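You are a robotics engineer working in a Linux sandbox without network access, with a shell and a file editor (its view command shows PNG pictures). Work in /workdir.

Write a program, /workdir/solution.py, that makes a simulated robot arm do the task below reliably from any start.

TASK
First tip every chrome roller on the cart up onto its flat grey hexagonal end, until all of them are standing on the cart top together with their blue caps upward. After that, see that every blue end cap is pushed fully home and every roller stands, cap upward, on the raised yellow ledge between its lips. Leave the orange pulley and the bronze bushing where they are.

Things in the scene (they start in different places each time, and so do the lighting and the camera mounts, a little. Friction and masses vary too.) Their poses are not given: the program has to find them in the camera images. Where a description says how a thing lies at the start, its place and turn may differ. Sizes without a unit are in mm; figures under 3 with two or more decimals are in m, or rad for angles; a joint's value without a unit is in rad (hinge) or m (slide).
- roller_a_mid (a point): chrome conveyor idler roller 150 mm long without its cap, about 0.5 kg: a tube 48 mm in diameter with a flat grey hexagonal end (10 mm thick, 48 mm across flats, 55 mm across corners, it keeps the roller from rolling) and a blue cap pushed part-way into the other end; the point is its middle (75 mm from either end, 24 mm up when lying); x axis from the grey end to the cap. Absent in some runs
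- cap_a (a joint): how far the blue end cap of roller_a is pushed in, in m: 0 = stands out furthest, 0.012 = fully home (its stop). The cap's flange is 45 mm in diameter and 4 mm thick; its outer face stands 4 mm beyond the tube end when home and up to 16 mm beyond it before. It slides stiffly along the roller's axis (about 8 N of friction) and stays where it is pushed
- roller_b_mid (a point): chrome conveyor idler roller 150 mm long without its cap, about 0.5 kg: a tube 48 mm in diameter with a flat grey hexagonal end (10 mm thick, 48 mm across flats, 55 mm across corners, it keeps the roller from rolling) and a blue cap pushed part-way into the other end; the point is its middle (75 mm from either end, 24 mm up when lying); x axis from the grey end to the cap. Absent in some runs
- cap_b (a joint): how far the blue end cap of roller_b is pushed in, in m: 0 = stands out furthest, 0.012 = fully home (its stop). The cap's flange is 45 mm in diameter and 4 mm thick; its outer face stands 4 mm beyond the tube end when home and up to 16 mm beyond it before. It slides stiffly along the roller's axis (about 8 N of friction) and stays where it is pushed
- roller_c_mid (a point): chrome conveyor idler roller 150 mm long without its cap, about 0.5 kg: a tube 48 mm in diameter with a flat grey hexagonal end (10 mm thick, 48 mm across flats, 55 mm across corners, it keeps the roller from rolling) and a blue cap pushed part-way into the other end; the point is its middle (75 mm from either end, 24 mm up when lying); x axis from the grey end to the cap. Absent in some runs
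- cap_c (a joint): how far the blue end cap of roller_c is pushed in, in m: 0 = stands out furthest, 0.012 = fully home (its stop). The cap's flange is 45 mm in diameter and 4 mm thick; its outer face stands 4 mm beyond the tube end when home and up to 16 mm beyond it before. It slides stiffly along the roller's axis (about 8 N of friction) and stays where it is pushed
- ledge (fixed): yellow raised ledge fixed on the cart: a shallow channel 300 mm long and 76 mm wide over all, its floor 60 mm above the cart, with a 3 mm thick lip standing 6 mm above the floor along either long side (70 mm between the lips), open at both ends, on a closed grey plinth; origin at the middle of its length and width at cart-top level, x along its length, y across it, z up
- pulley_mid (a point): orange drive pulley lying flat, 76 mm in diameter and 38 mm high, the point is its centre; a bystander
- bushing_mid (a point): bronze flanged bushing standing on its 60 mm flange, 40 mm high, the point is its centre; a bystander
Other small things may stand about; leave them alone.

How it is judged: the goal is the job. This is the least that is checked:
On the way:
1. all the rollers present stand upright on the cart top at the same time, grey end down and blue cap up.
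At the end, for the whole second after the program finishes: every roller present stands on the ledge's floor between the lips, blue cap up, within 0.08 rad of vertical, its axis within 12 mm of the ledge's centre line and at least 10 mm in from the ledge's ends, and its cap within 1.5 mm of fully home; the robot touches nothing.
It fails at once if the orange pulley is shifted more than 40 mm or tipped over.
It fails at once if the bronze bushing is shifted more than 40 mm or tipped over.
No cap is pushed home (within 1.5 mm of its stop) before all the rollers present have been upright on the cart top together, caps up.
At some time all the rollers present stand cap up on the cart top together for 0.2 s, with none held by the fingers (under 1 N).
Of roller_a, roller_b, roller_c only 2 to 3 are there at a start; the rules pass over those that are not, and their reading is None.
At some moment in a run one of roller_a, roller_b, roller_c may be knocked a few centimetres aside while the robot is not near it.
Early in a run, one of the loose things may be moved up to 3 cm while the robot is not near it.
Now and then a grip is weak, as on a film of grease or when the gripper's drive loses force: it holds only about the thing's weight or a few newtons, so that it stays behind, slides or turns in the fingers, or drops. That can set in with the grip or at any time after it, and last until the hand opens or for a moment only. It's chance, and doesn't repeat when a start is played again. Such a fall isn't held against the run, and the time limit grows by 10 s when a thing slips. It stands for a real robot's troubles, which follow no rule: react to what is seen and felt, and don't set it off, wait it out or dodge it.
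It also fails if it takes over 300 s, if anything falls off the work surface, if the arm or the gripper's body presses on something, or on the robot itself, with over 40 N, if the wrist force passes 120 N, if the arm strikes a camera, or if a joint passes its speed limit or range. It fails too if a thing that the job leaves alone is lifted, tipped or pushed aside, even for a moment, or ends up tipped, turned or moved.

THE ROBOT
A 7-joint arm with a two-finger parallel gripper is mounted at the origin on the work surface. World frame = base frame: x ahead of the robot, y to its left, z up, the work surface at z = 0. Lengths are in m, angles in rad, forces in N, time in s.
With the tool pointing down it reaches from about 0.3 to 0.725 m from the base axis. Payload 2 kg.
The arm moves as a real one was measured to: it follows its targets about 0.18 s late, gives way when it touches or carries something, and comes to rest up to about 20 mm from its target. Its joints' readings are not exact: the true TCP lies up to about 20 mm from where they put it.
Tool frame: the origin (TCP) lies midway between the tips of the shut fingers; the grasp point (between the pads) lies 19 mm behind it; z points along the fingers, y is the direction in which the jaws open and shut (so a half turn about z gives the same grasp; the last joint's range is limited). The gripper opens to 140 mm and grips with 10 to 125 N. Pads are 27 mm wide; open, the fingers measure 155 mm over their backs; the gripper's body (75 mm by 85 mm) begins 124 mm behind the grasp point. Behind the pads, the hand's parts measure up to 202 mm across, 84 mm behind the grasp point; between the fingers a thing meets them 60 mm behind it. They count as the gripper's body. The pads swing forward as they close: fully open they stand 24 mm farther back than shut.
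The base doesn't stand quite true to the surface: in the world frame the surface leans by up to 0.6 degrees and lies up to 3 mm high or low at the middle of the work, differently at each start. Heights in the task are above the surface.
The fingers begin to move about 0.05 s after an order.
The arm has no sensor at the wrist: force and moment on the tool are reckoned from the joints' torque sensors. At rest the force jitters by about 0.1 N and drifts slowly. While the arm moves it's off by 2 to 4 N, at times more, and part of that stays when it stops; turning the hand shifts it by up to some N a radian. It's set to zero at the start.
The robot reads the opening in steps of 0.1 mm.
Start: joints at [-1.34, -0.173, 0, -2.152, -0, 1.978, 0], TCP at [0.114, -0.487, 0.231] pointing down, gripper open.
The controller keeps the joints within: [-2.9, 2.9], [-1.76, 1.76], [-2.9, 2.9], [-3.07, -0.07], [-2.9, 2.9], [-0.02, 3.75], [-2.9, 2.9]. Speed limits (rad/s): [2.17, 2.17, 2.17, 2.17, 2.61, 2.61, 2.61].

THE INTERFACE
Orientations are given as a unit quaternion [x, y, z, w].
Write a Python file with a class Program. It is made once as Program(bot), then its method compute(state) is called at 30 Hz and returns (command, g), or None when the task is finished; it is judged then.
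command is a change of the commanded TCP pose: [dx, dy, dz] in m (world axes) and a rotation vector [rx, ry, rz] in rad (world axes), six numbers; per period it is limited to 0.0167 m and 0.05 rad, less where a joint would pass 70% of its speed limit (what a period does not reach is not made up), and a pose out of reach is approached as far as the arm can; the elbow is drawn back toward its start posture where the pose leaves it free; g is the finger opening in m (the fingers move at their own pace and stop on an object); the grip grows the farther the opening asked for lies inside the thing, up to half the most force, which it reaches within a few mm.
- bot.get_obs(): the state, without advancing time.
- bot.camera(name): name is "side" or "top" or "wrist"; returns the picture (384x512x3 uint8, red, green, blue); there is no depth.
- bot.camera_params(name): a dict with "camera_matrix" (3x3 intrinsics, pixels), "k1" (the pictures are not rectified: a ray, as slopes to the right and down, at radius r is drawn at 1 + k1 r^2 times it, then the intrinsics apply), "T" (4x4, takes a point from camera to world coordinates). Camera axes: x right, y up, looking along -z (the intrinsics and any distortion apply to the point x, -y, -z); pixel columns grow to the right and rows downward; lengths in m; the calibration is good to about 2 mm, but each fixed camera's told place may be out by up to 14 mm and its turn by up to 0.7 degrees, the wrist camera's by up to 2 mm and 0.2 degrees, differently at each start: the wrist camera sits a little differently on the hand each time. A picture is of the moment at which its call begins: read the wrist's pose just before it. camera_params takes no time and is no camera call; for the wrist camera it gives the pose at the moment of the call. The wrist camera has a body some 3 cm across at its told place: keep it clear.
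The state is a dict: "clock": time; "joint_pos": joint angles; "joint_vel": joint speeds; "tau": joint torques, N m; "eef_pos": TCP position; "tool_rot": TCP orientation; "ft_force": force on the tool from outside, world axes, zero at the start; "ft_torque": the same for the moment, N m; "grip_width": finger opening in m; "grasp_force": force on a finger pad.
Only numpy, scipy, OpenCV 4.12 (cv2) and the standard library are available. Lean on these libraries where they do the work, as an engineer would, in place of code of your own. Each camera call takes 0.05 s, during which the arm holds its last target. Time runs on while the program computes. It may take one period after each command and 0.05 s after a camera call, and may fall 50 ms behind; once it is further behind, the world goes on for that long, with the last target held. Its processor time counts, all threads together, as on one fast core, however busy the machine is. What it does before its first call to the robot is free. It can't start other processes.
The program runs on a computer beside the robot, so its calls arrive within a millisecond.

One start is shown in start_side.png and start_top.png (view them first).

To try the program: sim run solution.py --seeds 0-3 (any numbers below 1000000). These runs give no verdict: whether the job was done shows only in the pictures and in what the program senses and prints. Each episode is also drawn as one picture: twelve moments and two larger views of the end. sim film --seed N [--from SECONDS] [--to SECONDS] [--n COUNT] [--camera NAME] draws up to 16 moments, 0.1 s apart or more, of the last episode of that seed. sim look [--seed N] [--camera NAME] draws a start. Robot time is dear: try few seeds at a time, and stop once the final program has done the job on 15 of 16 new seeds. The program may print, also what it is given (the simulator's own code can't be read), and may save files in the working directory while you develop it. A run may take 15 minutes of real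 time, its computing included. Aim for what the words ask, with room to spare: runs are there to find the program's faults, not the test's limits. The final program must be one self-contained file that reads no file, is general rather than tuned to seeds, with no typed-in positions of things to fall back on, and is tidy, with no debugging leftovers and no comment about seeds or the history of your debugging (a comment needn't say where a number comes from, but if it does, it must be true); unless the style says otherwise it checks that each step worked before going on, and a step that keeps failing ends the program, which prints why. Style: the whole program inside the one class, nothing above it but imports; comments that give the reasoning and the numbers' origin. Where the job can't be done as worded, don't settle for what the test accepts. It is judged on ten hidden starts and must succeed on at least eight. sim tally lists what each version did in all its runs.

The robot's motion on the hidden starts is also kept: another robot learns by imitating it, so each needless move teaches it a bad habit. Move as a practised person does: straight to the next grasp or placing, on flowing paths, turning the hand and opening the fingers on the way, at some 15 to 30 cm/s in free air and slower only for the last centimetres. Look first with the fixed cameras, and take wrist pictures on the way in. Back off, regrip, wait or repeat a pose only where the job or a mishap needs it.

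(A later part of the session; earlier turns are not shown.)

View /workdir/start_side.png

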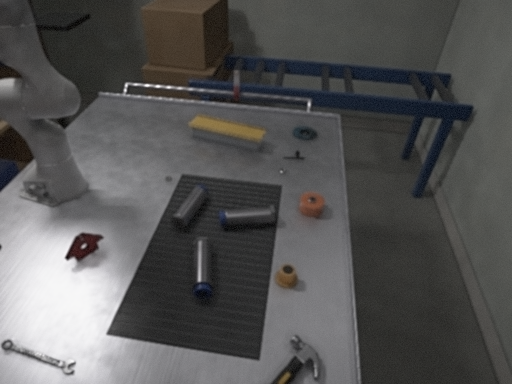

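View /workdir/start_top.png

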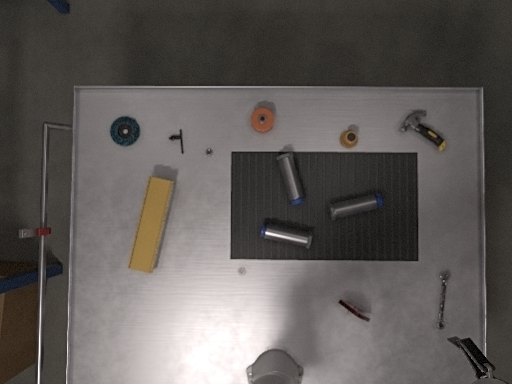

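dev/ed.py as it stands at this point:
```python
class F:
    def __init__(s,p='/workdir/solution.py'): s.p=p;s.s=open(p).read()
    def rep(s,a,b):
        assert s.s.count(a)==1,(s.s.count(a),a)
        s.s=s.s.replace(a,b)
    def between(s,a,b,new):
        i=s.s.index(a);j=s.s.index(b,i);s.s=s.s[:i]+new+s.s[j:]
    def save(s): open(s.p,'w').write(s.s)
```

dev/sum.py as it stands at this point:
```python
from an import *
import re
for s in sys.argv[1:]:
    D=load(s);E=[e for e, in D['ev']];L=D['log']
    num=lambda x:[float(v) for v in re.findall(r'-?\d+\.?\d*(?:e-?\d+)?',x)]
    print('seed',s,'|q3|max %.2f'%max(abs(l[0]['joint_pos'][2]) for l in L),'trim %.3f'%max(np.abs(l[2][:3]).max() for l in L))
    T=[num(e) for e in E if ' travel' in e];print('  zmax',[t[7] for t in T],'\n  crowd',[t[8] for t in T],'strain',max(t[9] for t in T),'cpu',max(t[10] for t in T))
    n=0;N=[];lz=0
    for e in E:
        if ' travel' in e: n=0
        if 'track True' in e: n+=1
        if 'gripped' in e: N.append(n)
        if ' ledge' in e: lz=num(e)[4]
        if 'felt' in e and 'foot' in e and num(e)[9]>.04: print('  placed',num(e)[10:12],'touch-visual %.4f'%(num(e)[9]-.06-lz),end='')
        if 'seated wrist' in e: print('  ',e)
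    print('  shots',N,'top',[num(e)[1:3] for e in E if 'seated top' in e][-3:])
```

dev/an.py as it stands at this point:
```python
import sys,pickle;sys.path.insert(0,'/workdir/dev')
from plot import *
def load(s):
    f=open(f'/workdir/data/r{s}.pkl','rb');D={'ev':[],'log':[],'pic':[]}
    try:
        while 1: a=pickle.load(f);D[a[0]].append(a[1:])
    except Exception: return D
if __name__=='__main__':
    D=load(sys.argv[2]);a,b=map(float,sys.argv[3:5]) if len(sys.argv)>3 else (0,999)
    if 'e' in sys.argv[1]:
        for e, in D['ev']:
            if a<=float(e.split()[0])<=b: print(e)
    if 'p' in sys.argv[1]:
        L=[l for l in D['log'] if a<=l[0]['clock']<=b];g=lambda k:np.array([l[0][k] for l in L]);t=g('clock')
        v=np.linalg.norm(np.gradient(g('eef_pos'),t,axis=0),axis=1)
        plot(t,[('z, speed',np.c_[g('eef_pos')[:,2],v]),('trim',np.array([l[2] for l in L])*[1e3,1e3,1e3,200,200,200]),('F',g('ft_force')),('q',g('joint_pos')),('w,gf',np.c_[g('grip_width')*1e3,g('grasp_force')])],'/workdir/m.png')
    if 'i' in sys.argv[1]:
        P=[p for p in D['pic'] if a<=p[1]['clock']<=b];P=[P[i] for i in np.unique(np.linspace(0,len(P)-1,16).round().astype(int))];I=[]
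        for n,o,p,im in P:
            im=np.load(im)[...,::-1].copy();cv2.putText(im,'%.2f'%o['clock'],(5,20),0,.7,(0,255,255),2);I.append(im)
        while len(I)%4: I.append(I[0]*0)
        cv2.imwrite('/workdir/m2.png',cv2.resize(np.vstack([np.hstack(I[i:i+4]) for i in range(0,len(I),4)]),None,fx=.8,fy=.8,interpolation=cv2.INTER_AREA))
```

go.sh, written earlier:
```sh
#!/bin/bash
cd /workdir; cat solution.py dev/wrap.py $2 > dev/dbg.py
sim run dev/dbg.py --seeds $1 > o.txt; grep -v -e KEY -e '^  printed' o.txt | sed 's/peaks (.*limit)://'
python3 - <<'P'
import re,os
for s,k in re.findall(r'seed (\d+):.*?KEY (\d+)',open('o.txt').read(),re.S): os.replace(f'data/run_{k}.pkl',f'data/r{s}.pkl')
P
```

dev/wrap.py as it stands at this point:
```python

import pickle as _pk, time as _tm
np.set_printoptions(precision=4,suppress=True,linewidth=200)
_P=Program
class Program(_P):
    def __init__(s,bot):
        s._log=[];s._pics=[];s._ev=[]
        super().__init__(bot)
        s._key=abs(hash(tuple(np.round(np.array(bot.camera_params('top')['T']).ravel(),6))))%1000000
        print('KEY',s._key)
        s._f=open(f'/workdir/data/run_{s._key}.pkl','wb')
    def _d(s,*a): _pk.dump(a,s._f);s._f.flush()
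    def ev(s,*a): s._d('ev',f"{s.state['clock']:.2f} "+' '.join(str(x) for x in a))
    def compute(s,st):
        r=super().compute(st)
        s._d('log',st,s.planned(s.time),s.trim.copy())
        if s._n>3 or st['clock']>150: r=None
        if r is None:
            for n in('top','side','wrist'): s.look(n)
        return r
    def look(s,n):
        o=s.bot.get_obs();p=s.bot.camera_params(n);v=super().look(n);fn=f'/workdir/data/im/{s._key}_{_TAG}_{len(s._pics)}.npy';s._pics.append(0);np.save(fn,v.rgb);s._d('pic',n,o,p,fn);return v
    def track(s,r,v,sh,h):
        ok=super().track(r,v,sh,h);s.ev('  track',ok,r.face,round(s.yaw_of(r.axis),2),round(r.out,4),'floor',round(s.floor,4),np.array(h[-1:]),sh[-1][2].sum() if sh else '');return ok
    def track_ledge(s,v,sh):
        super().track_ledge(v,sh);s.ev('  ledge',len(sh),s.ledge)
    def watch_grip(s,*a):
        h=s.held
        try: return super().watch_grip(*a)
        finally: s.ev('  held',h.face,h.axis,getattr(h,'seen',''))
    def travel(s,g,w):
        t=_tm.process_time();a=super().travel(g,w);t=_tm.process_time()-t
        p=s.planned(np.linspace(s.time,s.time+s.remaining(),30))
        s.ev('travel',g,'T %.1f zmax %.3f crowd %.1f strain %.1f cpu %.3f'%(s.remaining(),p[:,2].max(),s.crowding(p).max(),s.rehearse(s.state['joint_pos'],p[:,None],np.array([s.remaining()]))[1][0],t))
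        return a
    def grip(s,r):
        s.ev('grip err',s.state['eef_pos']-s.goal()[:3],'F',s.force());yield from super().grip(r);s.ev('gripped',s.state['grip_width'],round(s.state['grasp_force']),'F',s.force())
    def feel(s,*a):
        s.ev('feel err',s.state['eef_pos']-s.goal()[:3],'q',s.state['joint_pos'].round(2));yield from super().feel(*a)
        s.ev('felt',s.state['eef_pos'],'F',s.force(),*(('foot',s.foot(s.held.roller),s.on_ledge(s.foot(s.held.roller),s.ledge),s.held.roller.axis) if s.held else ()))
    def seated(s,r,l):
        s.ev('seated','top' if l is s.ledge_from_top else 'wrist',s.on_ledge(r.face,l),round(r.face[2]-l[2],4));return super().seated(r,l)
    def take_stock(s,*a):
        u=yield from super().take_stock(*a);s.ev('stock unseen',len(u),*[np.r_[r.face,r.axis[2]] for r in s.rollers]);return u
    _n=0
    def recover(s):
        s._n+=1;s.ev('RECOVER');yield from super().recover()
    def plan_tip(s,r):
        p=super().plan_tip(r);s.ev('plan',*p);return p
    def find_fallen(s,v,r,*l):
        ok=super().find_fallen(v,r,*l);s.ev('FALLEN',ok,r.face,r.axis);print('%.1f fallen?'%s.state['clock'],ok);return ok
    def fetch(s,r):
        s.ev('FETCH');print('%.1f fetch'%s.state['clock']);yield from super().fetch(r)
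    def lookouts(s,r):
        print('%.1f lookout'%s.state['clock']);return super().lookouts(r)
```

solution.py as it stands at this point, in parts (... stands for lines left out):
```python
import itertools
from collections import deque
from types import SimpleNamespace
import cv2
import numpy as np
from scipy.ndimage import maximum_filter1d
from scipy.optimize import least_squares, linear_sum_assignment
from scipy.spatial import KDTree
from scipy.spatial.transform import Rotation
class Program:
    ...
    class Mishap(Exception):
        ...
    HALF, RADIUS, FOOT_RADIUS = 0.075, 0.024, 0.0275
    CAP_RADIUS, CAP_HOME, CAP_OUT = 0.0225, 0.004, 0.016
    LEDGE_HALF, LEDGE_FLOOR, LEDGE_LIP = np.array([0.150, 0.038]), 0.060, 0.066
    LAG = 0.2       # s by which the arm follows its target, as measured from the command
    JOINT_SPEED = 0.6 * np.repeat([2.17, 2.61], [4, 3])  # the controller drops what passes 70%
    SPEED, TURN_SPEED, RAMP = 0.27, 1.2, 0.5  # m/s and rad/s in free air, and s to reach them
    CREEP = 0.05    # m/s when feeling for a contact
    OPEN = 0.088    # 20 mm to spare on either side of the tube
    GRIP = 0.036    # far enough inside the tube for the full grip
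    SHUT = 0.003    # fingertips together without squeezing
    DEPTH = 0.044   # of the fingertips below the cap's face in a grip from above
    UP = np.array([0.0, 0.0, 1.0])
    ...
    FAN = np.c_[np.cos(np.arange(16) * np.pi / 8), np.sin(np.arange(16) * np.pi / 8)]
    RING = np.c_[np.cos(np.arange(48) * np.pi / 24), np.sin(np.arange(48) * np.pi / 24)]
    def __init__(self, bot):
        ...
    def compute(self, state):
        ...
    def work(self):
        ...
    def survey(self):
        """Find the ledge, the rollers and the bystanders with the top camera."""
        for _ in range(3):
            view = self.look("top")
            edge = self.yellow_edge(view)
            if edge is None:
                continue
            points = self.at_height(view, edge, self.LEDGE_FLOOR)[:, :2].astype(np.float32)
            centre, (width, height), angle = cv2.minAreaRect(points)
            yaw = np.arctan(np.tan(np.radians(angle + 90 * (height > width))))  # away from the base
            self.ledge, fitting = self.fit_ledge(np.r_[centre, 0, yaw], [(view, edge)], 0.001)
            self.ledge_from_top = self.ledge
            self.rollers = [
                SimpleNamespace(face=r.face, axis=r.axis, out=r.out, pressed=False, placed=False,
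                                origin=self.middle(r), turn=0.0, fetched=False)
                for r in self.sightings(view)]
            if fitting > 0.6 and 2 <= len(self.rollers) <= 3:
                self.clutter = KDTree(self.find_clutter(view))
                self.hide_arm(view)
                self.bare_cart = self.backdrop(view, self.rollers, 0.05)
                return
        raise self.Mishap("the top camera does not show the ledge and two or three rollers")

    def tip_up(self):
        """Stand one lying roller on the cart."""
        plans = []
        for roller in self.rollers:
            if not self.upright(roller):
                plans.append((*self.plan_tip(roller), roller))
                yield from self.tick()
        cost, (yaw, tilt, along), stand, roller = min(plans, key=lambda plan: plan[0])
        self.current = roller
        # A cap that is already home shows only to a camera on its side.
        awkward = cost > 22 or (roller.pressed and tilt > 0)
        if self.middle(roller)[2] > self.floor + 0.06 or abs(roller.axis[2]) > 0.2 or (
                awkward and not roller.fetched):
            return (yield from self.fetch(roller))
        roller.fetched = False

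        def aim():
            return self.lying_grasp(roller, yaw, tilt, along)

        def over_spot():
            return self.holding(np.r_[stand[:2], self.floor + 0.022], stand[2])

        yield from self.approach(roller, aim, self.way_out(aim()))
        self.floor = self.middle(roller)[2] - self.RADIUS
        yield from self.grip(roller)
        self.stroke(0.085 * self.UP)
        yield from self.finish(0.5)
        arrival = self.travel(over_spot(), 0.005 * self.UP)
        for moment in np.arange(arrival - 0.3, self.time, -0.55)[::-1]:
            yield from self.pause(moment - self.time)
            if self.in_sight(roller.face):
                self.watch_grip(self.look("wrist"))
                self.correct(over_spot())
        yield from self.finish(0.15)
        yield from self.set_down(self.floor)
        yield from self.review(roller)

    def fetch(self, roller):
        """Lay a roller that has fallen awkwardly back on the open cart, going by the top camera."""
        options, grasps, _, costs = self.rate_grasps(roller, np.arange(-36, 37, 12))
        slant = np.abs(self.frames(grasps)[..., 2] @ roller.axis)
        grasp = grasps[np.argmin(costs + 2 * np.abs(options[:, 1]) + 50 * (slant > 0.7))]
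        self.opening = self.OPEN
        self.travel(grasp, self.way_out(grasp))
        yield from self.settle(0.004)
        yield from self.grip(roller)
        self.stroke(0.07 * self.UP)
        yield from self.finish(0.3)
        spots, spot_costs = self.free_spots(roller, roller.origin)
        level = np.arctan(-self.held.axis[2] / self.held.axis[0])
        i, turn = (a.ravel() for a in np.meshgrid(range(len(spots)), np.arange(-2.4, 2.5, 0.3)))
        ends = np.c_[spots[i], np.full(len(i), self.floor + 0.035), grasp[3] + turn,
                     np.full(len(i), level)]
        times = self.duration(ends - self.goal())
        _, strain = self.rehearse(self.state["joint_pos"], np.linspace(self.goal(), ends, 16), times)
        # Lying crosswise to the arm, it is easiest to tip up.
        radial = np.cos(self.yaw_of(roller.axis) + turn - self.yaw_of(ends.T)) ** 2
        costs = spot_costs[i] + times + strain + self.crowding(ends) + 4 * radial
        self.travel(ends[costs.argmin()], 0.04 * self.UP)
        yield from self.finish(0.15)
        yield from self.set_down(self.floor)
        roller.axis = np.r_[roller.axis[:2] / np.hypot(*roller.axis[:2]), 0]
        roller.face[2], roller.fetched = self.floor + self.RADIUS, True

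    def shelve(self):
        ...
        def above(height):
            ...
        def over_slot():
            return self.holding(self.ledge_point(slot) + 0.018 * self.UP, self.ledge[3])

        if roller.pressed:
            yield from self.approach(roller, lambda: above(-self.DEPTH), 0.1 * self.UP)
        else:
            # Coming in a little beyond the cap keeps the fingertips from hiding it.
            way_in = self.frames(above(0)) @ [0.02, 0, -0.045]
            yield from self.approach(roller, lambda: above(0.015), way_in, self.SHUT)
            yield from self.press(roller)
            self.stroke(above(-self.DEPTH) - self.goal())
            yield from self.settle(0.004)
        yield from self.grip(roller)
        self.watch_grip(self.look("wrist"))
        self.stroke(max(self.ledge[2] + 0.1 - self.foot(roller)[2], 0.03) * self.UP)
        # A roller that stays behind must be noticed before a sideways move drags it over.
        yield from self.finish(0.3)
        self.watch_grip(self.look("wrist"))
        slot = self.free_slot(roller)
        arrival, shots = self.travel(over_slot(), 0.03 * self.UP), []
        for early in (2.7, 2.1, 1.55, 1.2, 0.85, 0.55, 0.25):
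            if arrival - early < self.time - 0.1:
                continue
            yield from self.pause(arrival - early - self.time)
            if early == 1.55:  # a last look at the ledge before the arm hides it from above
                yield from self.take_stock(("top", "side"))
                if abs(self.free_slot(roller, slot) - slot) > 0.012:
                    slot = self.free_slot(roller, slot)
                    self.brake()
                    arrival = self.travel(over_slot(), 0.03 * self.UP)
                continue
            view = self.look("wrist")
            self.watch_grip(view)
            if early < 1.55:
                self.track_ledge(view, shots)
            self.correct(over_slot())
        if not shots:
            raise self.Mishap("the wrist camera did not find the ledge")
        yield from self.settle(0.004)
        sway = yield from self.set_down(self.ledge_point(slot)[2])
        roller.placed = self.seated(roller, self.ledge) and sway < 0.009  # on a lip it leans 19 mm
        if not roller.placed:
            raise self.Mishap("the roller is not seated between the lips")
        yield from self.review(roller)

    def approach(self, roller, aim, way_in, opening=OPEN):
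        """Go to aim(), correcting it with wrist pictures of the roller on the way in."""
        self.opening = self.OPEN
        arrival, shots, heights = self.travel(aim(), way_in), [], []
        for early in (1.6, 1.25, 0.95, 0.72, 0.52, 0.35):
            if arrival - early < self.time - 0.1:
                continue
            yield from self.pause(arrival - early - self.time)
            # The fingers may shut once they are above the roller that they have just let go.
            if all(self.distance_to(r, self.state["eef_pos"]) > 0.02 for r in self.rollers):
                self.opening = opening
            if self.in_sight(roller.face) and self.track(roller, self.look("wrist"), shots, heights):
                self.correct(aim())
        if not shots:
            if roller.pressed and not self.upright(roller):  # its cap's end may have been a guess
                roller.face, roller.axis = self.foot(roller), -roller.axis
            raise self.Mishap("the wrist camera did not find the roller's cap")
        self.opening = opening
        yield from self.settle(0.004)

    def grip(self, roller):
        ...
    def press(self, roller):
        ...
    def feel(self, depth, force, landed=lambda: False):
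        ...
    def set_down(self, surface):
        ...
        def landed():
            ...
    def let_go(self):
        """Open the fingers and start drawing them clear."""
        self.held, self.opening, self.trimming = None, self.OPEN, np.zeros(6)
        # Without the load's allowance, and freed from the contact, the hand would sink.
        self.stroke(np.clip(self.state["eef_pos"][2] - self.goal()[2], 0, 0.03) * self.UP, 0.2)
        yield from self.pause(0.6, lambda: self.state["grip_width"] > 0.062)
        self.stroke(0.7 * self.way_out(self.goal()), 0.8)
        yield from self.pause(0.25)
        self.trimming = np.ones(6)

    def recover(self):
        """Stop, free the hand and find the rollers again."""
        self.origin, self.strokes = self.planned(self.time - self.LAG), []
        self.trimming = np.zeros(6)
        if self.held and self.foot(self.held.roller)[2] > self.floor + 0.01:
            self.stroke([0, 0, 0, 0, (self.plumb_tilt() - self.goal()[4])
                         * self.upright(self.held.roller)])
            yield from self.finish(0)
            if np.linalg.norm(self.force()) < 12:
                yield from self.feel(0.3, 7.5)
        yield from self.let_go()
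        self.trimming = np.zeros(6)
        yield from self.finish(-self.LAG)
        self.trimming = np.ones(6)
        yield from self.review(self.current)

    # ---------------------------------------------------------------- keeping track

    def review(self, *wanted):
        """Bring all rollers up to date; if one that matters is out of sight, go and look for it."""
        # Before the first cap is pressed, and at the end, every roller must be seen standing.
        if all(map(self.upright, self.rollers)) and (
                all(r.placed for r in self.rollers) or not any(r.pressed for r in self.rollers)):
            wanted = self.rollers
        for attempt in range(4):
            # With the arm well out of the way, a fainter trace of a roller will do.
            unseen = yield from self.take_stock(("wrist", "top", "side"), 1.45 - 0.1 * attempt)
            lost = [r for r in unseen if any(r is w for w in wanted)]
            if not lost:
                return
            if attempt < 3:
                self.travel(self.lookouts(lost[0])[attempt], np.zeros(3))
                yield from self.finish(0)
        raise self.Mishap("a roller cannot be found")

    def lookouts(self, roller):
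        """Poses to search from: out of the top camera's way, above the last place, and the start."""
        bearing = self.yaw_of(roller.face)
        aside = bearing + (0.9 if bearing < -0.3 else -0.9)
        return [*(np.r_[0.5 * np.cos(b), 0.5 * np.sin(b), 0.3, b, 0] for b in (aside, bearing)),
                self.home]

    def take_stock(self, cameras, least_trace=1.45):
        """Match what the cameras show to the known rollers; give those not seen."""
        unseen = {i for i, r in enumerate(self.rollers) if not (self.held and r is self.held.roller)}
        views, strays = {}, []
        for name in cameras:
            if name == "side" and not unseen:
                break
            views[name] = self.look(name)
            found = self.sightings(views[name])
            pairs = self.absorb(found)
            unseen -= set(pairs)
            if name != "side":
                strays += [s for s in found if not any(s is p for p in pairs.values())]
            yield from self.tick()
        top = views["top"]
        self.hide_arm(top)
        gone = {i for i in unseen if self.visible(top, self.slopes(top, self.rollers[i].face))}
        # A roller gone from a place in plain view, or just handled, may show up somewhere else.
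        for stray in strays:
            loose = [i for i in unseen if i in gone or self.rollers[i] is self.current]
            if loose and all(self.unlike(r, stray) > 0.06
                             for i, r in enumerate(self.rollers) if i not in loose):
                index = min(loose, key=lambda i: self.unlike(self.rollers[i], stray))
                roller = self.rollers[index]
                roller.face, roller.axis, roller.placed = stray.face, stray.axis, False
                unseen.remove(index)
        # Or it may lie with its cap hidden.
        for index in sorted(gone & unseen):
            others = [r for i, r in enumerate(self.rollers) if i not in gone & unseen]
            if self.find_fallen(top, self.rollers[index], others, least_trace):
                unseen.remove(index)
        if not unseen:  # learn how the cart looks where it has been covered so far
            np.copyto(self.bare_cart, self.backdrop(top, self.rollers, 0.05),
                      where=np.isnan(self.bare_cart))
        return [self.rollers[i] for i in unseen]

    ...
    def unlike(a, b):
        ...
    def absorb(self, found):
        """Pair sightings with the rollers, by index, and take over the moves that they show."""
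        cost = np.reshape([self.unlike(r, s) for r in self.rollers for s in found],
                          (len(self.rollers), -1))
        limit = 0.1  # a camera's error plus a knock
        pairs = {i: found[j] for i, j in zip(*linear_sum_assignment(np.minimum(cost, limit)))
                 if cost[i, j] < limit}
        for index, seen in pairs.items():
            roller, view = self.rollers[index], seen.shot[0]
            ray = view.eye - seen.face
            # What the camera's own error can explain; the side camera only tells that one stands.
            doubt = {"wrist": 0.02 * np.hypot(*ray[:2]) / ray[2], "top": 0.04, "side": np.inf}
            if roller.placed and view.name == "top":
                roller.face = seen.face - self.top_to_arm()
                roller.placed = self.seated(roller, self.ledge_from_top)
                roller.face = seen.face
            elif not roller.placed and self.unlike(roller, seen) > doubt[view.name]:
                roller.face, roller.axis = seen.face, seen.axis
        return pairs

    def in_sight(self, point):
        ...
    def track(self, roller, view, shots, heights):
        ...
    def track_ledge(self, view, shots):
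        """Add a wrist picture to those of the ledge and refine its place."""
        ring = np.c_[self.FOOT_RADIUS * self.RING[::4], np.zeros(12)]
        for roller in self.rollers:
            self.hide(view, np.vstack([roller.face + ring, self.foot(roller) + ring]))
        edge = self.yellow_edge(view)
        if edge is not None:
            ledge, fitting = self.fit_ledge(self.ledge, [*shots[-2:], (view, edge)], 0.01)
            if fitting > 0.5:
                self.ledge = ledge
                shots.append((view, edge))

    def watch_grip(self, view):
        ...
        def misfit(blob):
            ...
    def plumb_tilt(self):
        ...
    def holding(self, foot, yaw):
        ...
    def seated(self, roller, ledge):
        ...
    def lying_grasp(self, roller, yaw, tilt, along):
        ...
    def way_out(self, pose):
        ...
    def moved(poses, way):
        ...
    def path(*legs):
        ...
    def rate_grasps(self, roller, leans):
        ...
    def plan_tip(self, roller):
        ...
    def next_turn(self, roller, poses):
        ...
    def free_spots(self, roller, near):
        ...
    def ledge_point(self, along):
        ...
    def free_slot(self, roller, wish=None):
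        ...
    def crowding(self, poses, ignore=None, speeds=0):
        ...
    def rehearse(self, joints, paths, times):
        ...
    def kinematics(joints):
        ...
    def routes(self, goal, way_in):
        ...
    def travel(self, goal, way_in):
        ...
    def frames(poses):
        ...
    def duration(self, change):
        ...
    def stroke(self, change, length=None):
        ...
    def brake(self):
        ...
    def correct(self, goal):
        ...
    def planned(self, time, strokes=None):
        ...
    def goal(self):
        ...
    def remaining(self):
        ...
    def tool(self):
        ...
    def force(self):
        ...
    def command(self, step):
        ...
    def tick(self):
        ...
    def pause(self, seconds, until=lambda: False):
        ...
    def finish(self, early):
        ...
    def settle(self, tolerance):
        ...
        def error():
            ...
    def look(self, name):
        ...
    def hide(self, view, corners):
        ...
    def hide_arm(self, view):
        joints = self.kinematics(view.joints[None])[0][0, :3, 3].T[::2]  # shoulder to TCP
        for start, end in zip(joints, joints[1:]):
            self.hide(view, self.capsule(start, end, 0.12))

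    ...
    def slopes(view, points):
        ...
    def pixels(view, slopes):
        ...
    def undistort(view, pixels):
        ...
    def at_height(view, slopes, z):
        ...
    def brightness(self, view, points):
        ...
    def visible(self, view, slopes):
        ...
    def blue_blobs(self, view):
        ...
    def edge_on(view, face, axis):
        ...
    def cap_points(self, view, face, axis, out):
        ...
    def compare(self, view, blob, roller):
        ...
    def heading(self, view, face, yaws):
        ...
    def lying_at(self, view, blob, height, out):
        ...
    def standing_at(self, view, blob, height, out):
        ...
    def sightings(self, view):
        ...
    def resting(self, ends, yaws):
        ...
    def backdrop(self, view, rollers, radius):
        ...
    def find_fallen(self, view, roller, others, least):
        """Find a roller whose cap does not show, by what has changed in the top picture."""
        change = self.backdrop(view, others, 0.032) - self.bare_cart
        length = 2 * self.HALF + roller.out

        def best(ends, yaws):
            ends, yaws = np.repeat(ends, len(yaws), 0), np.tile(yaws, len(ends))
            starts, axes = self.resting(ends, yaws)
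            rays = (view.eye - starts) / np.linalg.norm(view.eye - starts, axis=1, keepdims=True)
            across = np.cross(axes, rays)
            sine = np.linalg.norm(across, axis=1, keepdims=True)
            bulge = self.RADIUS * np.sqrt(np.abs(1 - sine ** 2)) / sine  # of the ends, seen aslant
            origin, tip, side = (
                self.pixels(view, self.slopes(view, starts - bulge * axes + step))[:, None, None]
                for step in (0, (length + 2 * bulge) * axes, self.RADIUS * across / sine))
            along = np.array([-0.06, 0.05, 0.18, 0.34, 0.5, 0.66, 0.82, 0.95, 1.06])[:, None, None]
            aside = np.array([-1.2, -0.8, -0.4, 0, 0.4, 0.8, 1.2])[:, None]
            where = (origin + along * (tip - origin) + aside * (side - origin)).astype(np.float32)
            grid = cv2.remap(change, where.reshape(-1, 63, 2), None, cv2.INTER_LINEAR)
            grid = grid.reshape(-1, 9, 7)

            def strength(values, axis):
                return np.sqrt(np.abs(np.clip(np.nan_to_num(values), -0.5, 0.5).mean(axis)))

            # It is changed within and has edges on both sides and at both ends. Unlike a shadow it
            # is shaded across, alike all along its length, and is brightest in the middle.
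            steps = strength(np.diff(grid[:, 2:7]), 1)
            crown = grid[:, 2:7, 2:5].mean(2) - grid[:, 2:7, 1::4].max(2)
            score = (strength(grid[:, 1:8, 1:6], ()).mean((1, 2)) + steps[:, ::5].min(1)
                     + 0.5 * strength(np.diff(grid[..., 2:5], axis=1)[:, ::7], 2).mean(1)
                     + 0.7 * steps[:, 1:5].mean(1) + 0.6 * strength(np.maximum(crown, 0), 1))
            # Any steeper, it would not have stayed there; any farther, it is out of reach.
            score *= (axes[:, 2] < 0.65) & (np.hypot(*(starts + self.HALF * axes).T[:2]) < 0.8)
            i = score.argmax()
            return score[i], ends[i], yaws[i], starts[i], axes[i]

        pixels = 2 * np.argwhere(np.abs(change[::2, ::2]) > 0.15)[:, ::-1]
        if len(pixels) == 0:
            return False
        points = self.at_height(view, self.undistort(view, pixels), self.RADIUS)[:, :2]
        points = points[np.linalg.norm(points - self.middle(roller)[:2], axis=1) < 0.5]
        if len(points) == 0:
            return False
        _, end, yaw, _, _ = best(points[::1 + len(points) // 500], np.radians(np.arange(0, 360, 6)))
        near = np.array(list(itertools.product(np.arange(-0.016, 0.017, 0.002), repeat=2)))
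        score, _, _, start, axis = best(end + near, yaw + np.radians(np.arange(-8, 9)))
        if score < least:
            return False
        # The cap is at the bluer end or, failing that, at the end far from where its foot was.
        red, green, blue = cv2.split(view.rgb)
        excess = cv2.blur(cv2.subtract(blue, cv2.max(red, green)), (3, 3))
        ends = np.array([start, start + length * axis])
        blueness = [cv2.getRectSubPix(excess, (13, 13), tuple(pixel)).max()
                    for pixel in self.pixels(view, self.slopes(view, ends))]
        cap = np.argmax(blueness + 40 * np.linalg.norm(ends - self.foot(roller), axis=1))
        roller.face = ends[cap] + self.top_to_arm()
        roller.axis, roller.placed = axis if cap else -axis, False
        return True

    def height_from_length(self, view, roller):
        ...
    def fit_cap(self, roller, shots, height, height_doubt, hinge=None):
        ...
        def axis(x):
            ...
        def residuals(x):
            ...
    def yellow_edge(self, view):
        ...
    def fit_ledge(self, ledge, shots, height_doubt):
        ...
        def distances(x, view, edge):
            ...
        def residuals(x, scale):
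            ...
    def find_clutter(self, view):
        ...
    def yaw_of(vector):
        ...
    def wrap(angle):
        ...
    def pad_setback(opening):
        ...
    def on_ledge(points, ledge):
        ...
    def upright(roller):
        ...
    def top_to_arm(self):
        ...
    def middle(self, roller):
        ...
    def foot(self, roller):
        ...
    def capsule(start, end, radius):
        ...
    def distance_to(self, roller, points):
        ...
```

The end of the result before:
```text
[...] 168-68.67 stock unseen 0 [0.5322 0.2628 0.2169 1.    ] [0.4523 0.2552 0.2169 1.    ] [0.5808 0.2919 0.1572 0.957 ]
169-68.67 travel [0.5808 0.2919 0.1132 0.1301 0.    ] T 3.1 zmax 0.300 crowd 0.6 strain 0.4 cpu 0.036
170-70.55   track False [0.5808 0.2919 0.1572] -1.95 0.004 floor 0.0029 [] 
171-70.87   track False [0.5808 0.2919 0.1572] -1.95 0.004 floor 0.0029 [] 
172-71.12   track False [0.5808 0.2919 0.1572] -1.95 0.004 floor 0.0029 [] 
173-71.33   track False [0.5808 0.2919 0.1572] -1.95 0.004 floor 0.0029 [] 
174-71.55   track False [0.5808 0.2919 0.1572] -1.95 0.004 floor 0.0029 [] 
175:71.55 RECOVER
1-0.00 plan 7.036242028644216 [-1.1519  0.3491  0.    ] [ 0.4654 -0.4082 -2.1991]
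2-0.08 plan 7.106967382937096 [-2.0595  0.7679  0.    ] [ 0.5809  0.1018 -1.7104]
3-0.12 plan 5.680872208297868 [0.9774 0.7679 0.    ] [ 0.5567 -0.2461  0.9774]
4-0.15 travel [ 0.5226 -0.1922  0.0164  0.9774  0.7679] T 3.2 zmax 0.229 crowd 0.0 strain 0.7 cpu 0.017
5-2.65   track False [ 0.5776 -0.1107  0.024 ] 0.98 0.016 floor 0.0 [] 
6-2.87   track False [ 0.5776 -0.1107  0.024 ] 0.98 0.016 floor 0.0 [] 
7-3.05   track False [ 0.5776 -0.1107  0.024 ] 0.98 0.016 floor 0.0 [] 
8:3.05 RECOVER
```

```bash
cd /workdir/dev && python3 - <<'E'
from ed import F
f=F()
f.rep("self.capsule(start, end, 0.12)","self.capsule(start, end, 0.13)")
f.rep("""        change = self.backdrop(view, others, 0.032) - self.bare_cart
""","""        picture = self.backdrop(view, others, 0.032)
        change = picture - self.bare_cart
""")
f.rep("excess = cv2.blur(cv2.subtract(blue, cv2.max(red, green)), (3, 3))","excess = cv2.blur(cv2.subtract(blue, cv2.max(red, green)) * ~np.isnan(picture), (3, 3))")
f.rep("""        yield from self.approach(roller, aim, self.way_out(aim()))
""","""        # Along the fingers and a little to the camera's side, the cap shows between the knuckles.
        yield from self.approach(roller, aim, self.frames(aim()) @ [0, 0.008, -0.12])
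""")
f.rep("""        yield from self.set_down(self.floor)
        yield from self.review(roller)
""","""        yield from self.set_down(self.floor)
        yield from self.take_stock()
""")
f.rep("""            yield from self.press(roller)
""","""            if not any(r.pressed for r in self.rollers):
                if not all(r.seen for r in self.rollers):
                    yield from self.take_stock()
                if not all(r.seen and self.upright(r) for r in self.rollers):
                    raise self.Mishap("the rollers have not all been seen standing together")
            yield from self.press(roller)
""")
f.rep("""            raise self.Mishap("the roller is not seated between the lips")
        yield from self.review(roller)
""","""            raise self.Mishap("the roller is not seated between the lips")
        yield from self.review(self.rollers if all(r.placed for r in self.rollers) else [roller])
""")
f.rep("""        yield from self.review(self.current)
""","""        first_press = all(self.upright(r) and not r.pressed for r in self.rollers)
        yield from self.review(self.rollers if first_press else [self.current])
""")
f.rep("""        # Without the load's allowance""","""        for roller in self.rollers:
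            roller.seen = False
        # Without the load's allowance""")
f.between("    def review(self","    def lookouts",'''    def review(self, wanted):
        """Take stock until the wanted rollers have been seen since the hand last let go."""
        for attempt in range(5):
            # With the arm well out of the way, a fainter trace of a roller will do.
            yield from self.take_stock(least_trace=1.35 - 0.06 * attempt)
            lost = [r for r in wanted if not r.seen]
            if not lost:
                return
            if 0 < attempt < 4:  # drawing clear is often enough
                self.travel(self.lookouts(lost[0])[attempt - 1], np.zeros(3))
            yield from self.finish(0)
        raise self.Mishap("a roller cannot be found")

''')
f.rep('''    def take_stock(self, cameras, least_trace=1.45):
        """Match what the cameras show to the known rollers; give those not seen."""''','''    def take_stock(self, cameras=("wrist", "top", "side"), least_trace=1.35):
        """Bring the rollers up to date with what the cameras show."""''')
f.rep("""                roller.face, roller.axis, roller.placed = stray.face, stray.axis, False
""","""                roller.face, roller.axis = stray.face, stray.axis
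                roller.placed, roller.seen = False, True
""")
f.rep("""        return [self.rollers[i] for i in unseen]
""","")
f.rep("""        roller.face = ends[cap] + self.top_to_arm()
        roller.axis, roller.placed = axis if cap else -axis, False
""","""        roller.face, roller.axis = ends[cap] + self.top_to_arm(), axis if cap else -axis
        roller.placed, roller.seen = False, True
""")
f.rep("""            roller, view = self.rollers[index], seen.shot[0]
""","""            roller, view = self.rollers[index], seen.shot[0]
            roller.seen = True
""")
f.rep("origin=self.middle(r), turn=0.0, fetched=False)","origin=self.middle(r), turn=0.0, fetched=False, seen=True)")
f.between("        arrival, shots, heights = self.travel(aim(), way_in)","        if not shots:\n            if roller.pressed and","""        arrival, shots, heights, found = self.travel(aim(), way_in), [], [], False
        standing = self.upright(roller)
        for early in (1.6, 1.25, 0.95, 0.72, 0.52, 0.35, 0.15, -0.05):
            if arrival - early < self.time - 0.1 or (found and early < 0.35):
                continue
            yield from self.pause(arrival - early - self.time)
            # The fingers may shut once they are above the roller that they have just let go.
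            if all(self.distance_to(r, self.state["eef_pos"]) > 0.02 for r in self.rollers):
                self.opening = opening
            found = self.in_sight(roller.face) and self.track(roller, self.look("wrist"), shots, heights)
            if self.upright(roller) != standing:
                raise self.Mishap("the roller is no longer as it was last seen")
            if found:
                self.correct(aim())
""")
f.save()
E
sed -i 's/def take_stock(s,\*a):/def take_stock(s,*a,**k):/; s/u=yield from super().take_stock(\*a);s.ev(.stock unseen.,len(u)/yield from super().take_stock(*a,**k);s.ev("stock unseen",sum(not r.seen for r in s.rollers)/' wrap.py
cd ..; dev/go.sh 3-4; dev/go.sh 6; dev/go.sh 9
```

```text
seed 3: stopped at 8.17 s: the program stopped with an error, or used up its computing time (8.17 s)
   {'wrist_N': 5.57, 'joint_speed': 0.6}
    Traceback (most recent call last):
      File "/workdir/dev/dbg.py", line 1386, in compute
        r=super().compute(st)
      File "/workdir/dev/dbg.py", line 73, in compute
        next(self.job)
        ~~~~^^^^^^^^^^
      File "/workdir/dev/dbg.py", line 92, in work
        yield from self.tip_up()
      File "/workdir/dev/dbg.py", line 164, in tip_up
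        yield from self.take_stock()
      File "/workdir/dev/dbg.py", line 1415, in take_stock
        yield from super().take_stock(*a,**k);s.ev("stock unseen",sum(not r.seen for r in s.rollers),*[np.r_[r.face,r.axis[2]] for r in s.rollers]);return u
                                                                                                                                                           ^
    NameError: name 'u' is not defined
seed 4: stopped at 7.57 s: the program stopped with an error, or used up its computing time (7.57 s)
   {'wrist_N': 6.67, 'joint_speed': 0.55}
    Traceback (most recent call last):
      File "/workdir/dev/dbg.py", line 1386, in compute
        r=super().compute(st)
      File "/workdir/dev/dbg.py", line 73, in compute
        next(self.job)
        ~~~~^^^^^^^^^^
      File "/workdir/dev/dbg.py", line 92, in work
        yield from self.tip_up()
      File "/workdir/dev/dbg.py", line 164, in tip_up
        yield from self.take_stock()
      File "/workdir/dev/dbg.py", line 1415, in take_stock
        yield from super().take_stock(*a,**k);s.ev("stock unseen",sum(not r.seen for r in s.rollers),*[np.r_[r.face,r.axis[2]] for r in s.rollers]);return u
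                                                                                                                                                           ^
    NameError: name 'u' is not defined
seed 3 drawn, picture: /workdir/pics/film_37_3.png
seed 4 drawn, picture: /workdir/pics/film_37_4.png
2 run
seed 6: stopped at 8.17 s: the program stopped with an error, or used up its computing time (8.17 s)
   {'wrist_N': 7.52, 'joint_speed': 0.61}
    Traceback (most recent call last):
      File "/workdir/dev/dbg.py", line 1386, in compute
        r=super().compute(st)
      File "/workdir/dev/dbg.py", line 73, in compute
        next(self.job)
        ~~~~^^^^^^^^^^
      File "/workdir/dev/dbg.py", line 92, in work
        yield from self.tip_up()
      File "/workdir/dev/dbg.py", line 164, in tip_up
        yield from self.take_stock()
      File "/workdir/dev/dbg.py", line 1415, in take_stock
        yield from super().take_stock(*a,**k);s.ev("stock unseen",sum(not r.seen for r in s.rollers),*[np.r_[r.face,r.axis[2]] for r in s.rollers]);return u
                                                                                                                                                           ^
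    NameError: name 'u' is not defined
seed 6 drawn, picture: /workdir/pics/film_38_6.png
1 run
seed 9: stopped at 6.67 s: the program stopped with an error, or used up its computing time (6.67 s)
   {'wrist_N': 9.03, 'joint_speed': 0.59}
    Traceback (most recent call last):
      File "/workdir/dev/dbg.py", line 1386, in compute
        r=super().compute(st)
      File "/workdir/dev/dbg.py", line 73, in compute
        next(self.job)
        ~~~~^^^^^^^^^^
      File "/workdir/dev/dbg.py", line 92, in work
        yield from self.tip_up()
      File "/workdir/dev/dbg.py", line 164, in tip_up
        yield from self.take_stock()
      File "/workdir/dev/dbg.py", line 1415, in take_stock
        yield from super().take_stock(*a,**k);s.ev("stock unseen",sum(not r.seen for r in s.rollers),*[np.r_[r.face,r.axis[2]] for r in s.rollers]);return u
                                                                                                                                                           ^
    NameError: name 'u' is not defined
seed 9 drawn, picture: /workdir/pics/film_39_9.png
1 run
```

```bash
cd /workdir && sed -i 's/for r in s.rollers\]);return u/for r in s.rollers])/' dev/wrap.py && dev/go.sh 3-4 && python3 dev/sum.py 3 4
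```

```text
seed 3: ran (81.51 s, 0.26 s of it while the program computed)
   {'wrist_N': 23.19, 'joint_speed': 0.62}
    57.5 fallen? True
    57.7 fetch
    Done: 3 rollers stand on the ledge with their caps home
seed 4: ran (63.91 s, 0.28 s of it while the program computed)
   {'wrist_N': 24.27, 'joint_speed': 0.63}
    Done: 3 rollers stand on the ledge with their caps home
seed 3 drawn, picture: /workdir/pics/film_41_3.png
seed 4 drawn, picture: /workdir/pics/film_41_4.png
2 run
seed 3 |q3|max 0.43 trim 0.011
  zmax [0.229, 0.101, 0.133, 0.098, 0.163, 0.129, 0.367, 0.27, 0.257, 0.221, 0.256, 0.218, 0.252, 0.107, 0.124, 0.103, 0.198, 0.266] 
  crowd [0.0, 0.0, 0.0, 0.1, 0.0, 0.0, 0.0, 0.2, 0.0, 0.2, 0.0, 0.2, 0.0, 0.0, 0.0, 0.0, 0.0, 0.2] strain 1.5 cpu 0.119
  placed [0.0671, 0.0004] touch-visual 0.0014   34.23 seated wrist [0.0677 0.0034] 0.2154
  placed [-0.0112, 0.0024] touch-visual 0.0019   45.13 seated wrist [-0.0089  0.0049] 0.2159
  placed [-0.0901, 0.0028] touch-visual 0.0068   57.20 seated wrist [-0.0904  0.0003] 0.2208
  placed [0.0716, -0.001] touch-visual -0.0009   79.24 seated wrist [ 0.0722 -0.0046] 0.213
  shots [4, 4, 4, 6, 4, 4, 0, 6, 6] top [[-0.0863, 0.0016], [-0.0053, 0.0061], [-0.0864, 0.0016]]
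seed 4 |q3|max 0.64 trim 0.011
  zmax [0.229, 0.109, 0.193, 0.103, 0.218, 0.167, 0.229, 0.218, 0.261, 0.224, 0.263, 0.224] 
  crowd [0.0, 0.0, 0.3, 0.0, 0.0, 0.0, 0.0, 0.2, 0.0, 0.2, 0.0, 0.2] strain 5.0 cpu 0.134
  placed [0.0717, 0.0026] touch-visual 0.0029   34.89 seated wrist [0.0723 0.0029] 0.2169
  placed [-0.0113, 0.0031] touch-visual 0.0035   47.77 seated wrist [-0.0099 -0.0009] 0.2175
  placed [-0.09, 0.0036] touch-visual 0.0030   61.64 seated wrist [-0.0926  0.004 ] 0.2169
  shots [3, 3, 5, 4, 5, 4] top [[-0.0019, 0.0006], [0.0769, 0.003], [-0.001, -0.0005]]
```

View /workdir/pics/film_41_3.png

```bash
cd /workdir && python3 dev/an.py ep 3 0 48 | grep -v -e held -e ledge -e track | cut -c1-190 | head -60
```

View /workdir/m.png

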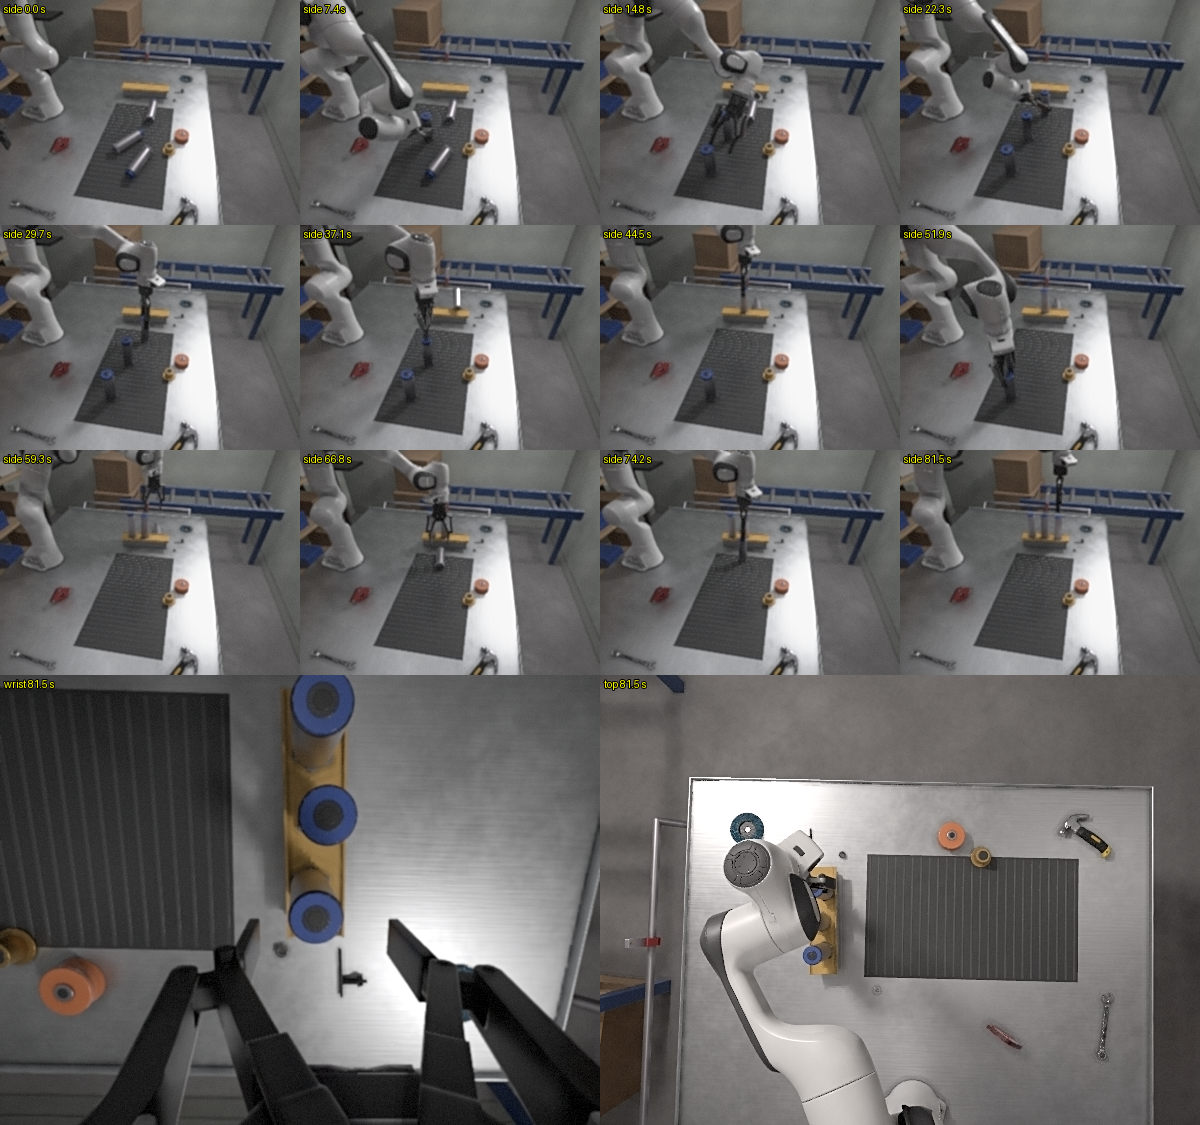

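```text
0.00 plan 5.571440963418407 [0.8901 0.7679 0.    ] [ 0.5093 -0.1549  1.2392]
0.08 plan 5.939842367444249 [-1.9024  0.7679  0.    ] [ 0.5029 -0.3499 -1.5533]
0.12 plan 6.669337094638177 [1.5708 0.7679 0.    ] [0.5351 0.0593 1.2217]
0.15 travel [ 0.5046 -0.1907  0.0164  0.8901  0.7679] T 3.3 zmax 0.229 crowd 0.0 strain 0.8 cpu 0.017
4.08 grip err [ 0.0032 -0.0021  0.    ] F [-2.5188 -0.1073 -2.0549]
4.38 gripped 0.044573999999999996 64 F [-2.7386 -1.1385 -2.2907]
4.68 travel [ 0.5106 -0.1511  0.0913  1.2392 -0.7965] T 1.9 zmax 0.101 crowd 0.0 strain 1.2 cpu 0.017
6.52 feel err [-0.0212 -0.0036  0.0099] q [-0.53  0.22 -0.15 -2.14  0.73  1.96 -2.32]
7.48 felt [ 0.5059 -0.1463  0.0657] F [-3.8396 -2.2934 -1.995 ] foot [ 0.5042 -0.1487 -0.0024] [-0.037  -0.4015] [ 0.0057 -0.0225  0.9997]
8.17 stock unseen 0 [ 0.5042 -0.1487  0.1632  1.    ] [ 0.5633 -0.3759  0.024   0.    ] [0.5951 0.1503 0.024  0.    ]
8.17 plan 3.752075378861123 [ 1.2392 -0.7679  0.    ] [ 0.5029 -0.3499  1.2392]
8.20 plan 5.410050182153955 [1.5708 0.7679 0.    ] [0.5651 0.0593 1.5708]
8.23 travel [ 0.5953 -0.2829  0.0164  1.2392 -0.7679] T 1.8 zmax 0.133 crowd 0.0 strain 1.4 cpu 0.016
10.67 grip err [ 0.0037 -0.0006  0.0014] F [-1.7361 -1.604  -2.9615]
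10.97 gripped 0.044298 64 F [-1.2675 -1.1289 -2.7551]
11.27 travel [ 0.5016 -0.3537  0.0876  1.2392  0.8031] T 1.9 zmax 0.098 crowd 0.1 strain 0.8 cpu 0.018
13.15 feel err [0.0015 0.0184 0.0021] q [-0.23  0.35 -0.04 -2.01 -0.83  2.1  -0.98]
13.82 felt [ 0.4893 -0.3527  0.0685] F [-1.9591  1.427   0.7873] foot [ 0.4892 -0.3476  0.0001] [-0.0608 -0.5996] [0.018  0.0013 0.9998]
14.93 stock unseen 1 [ 0.5042 -0.1487  0.1632  1.    ] [ 0.4829 -0.3515  0.1643  1.    ] [0.5951 0.1503 0.024  0.    ]
14.93 plan 6.097892819585569 [1.5708 0.7679 0.    ] [0.5651 0.0593 0.8727]
14.97 travel [0.5951 0.0519 0.0164 1.5708 0.7679] T 3.2 zmax 0.163 crowd 0.0 strain 0.5 cpu 0.047
18.53 grip err [-0.0022 -0.0019  0.0036] F [ 0.2762 -3.7402 -1.7658]
18.83 gripped 0.044573999999999996 64 F [ 0.4895 -1.321  -2.5733]
19.13 travel [ 0.5681  0.063   0.0938  0.8727 -0.7971] T 2.1 zmax 0.129 crowd 0.0 strain 1.5 cpu 0.018
21.17 feel err [-0.0066 -0.0001  0.0163] q [ 0.1  -0.01 -0.25 -2.5   1.28  2.48 -2.09]
22.03 felt [0.5615 0.0632 0.0662] F [-2.47   -0.8057 -2.0921] foot [0.5586 0.0596 0.0001] [ 0.0265 -0.1959] [-0.0019 -0.0004  1.    ]
22.68 stock unseen 0 [ 0.5042 -0.1487  0.1632  1.    ] [ 0.4829 -0.3515  0.1643  1.    ] [0.5586 0.0596 0.1604 1.    ]
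22.68 travel [0.5586 0.0596 0.1754 0.3582 0.    ] T 3.6 zmax 0.367 crowd 0.0 strain 1.4 cpu 0.119
26.67 feel err [0.0045 0.002  0.0008] q [-0.1   0.1   0.2  -1.95 -0.01  2.03 -0.25]
28.00 felt [0.5697 0.0547 0.1576] F [-5.7563 -3.3746 17.2018]
29.70 grip err [-0.0052 -0.0013 -0.    ] F [ 0.3191 -0.1829 -0.9076]
30.00 gripped 0.045677999999999996 63 F [ 0.5048  0.2103 -2.016 ]
30.58 travel [0.5845 0.2568 0.1885 0.044  0.0063] T 2.3 zmax 0.270 crowd 0.2 strain 0.5 cpu 0.028
31.50 stock unseen 0 [ 0.5124 -0.1494  0.1718  1.    ] [ 0.4829 -0.3515  0.1643  1.    ] [0.574  0.0652 0.3127 0.9998]
33.13 feel err [-0.0007 -0.0007  0.0039] q [ 0.31  0.36  0.11 -1.55 -0.03  1.88  0.4 ]
33.80 felt [0.6065 0.2579 0.1752] F [-2.8667 -0.4261 -2.155 ] foot [0.6103 0.2574 0.0652] [0.0671 0.0004] [0.0008 0.0039 1.    ]
34.23 seated wrist [0.0677 0.0034] 0.2154
34.45 stock unseen 0 [ 0.5124 -0.1494  0.1718  1.    ] [ 0.4829 -0.3515  0.1643  1.    ] [0.6108 0.2603 0.2192 1.    ]
34.45 travel [ 0.5124 -0.1494  0.1868 -0.2908  0.    ] T 2.3 zmax 0.257 crowd 0.0 strain 0.4 cpu 0.016
37.12 feel err [-0.0009 -0.0034 -0.0029] q [-0.06 -0.03 -0.22 -2.12 -0.02  2.08  0.03]
38.38 felt [ 0.5101 -0.1483  0.1565] F [-5.0031 -1.1795 18.0378]
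40.15 grip err [-0.0049  0.0012  0.0027] F [-1.0265 -0.7734 -2.5702]
40.45 gripped 0.045677999999999996 63 F [-1.5125 -1.1528 -1.9612]
41.07 travel [0.5251 0.2546 0.1916 0.0233 0.0088] T 2.3 zmax 0.221 crowd 0.2 strain 0.4 cpu 0.016
42.07 stock unseen 0 [ 0.5308 -0.0274  0.2601  0.9999] [ 0.4829 -0.3515  0.1643  1.    ] [0.6108 0.2603 0.2192 1.    ]
44.07 feel err [-0.0037 -0.0018  0.    ] q [ 0.24  0.1   0.22 -1.93 -0.02  2.01  0.43]
44.70 felt [0.5252 0.2588 0.1738] F [-5.0262 -0.9237 13.237 ] foot [0.5279 0.2588 0.0625] [-0.0112  0.0024] [ 0.0034 -0.0006  1.    ]
45.13 seated wrist [-0.0089  0.0049] 0.2159
45.43 stock unseen 1 [0.5302 0.2614 0.2165 1.    ] [ 0.4829 -0.3515  0.1643  1.    ] [0.6108 0.2603 0.2192 1.    ]
45.43 travel [ 0.4829 -0.3515  0.1793 -0.2867  0.    ] T 3.0 zmax 0.256 crowd 0.0 strain 0.5 cpu 0.016
```

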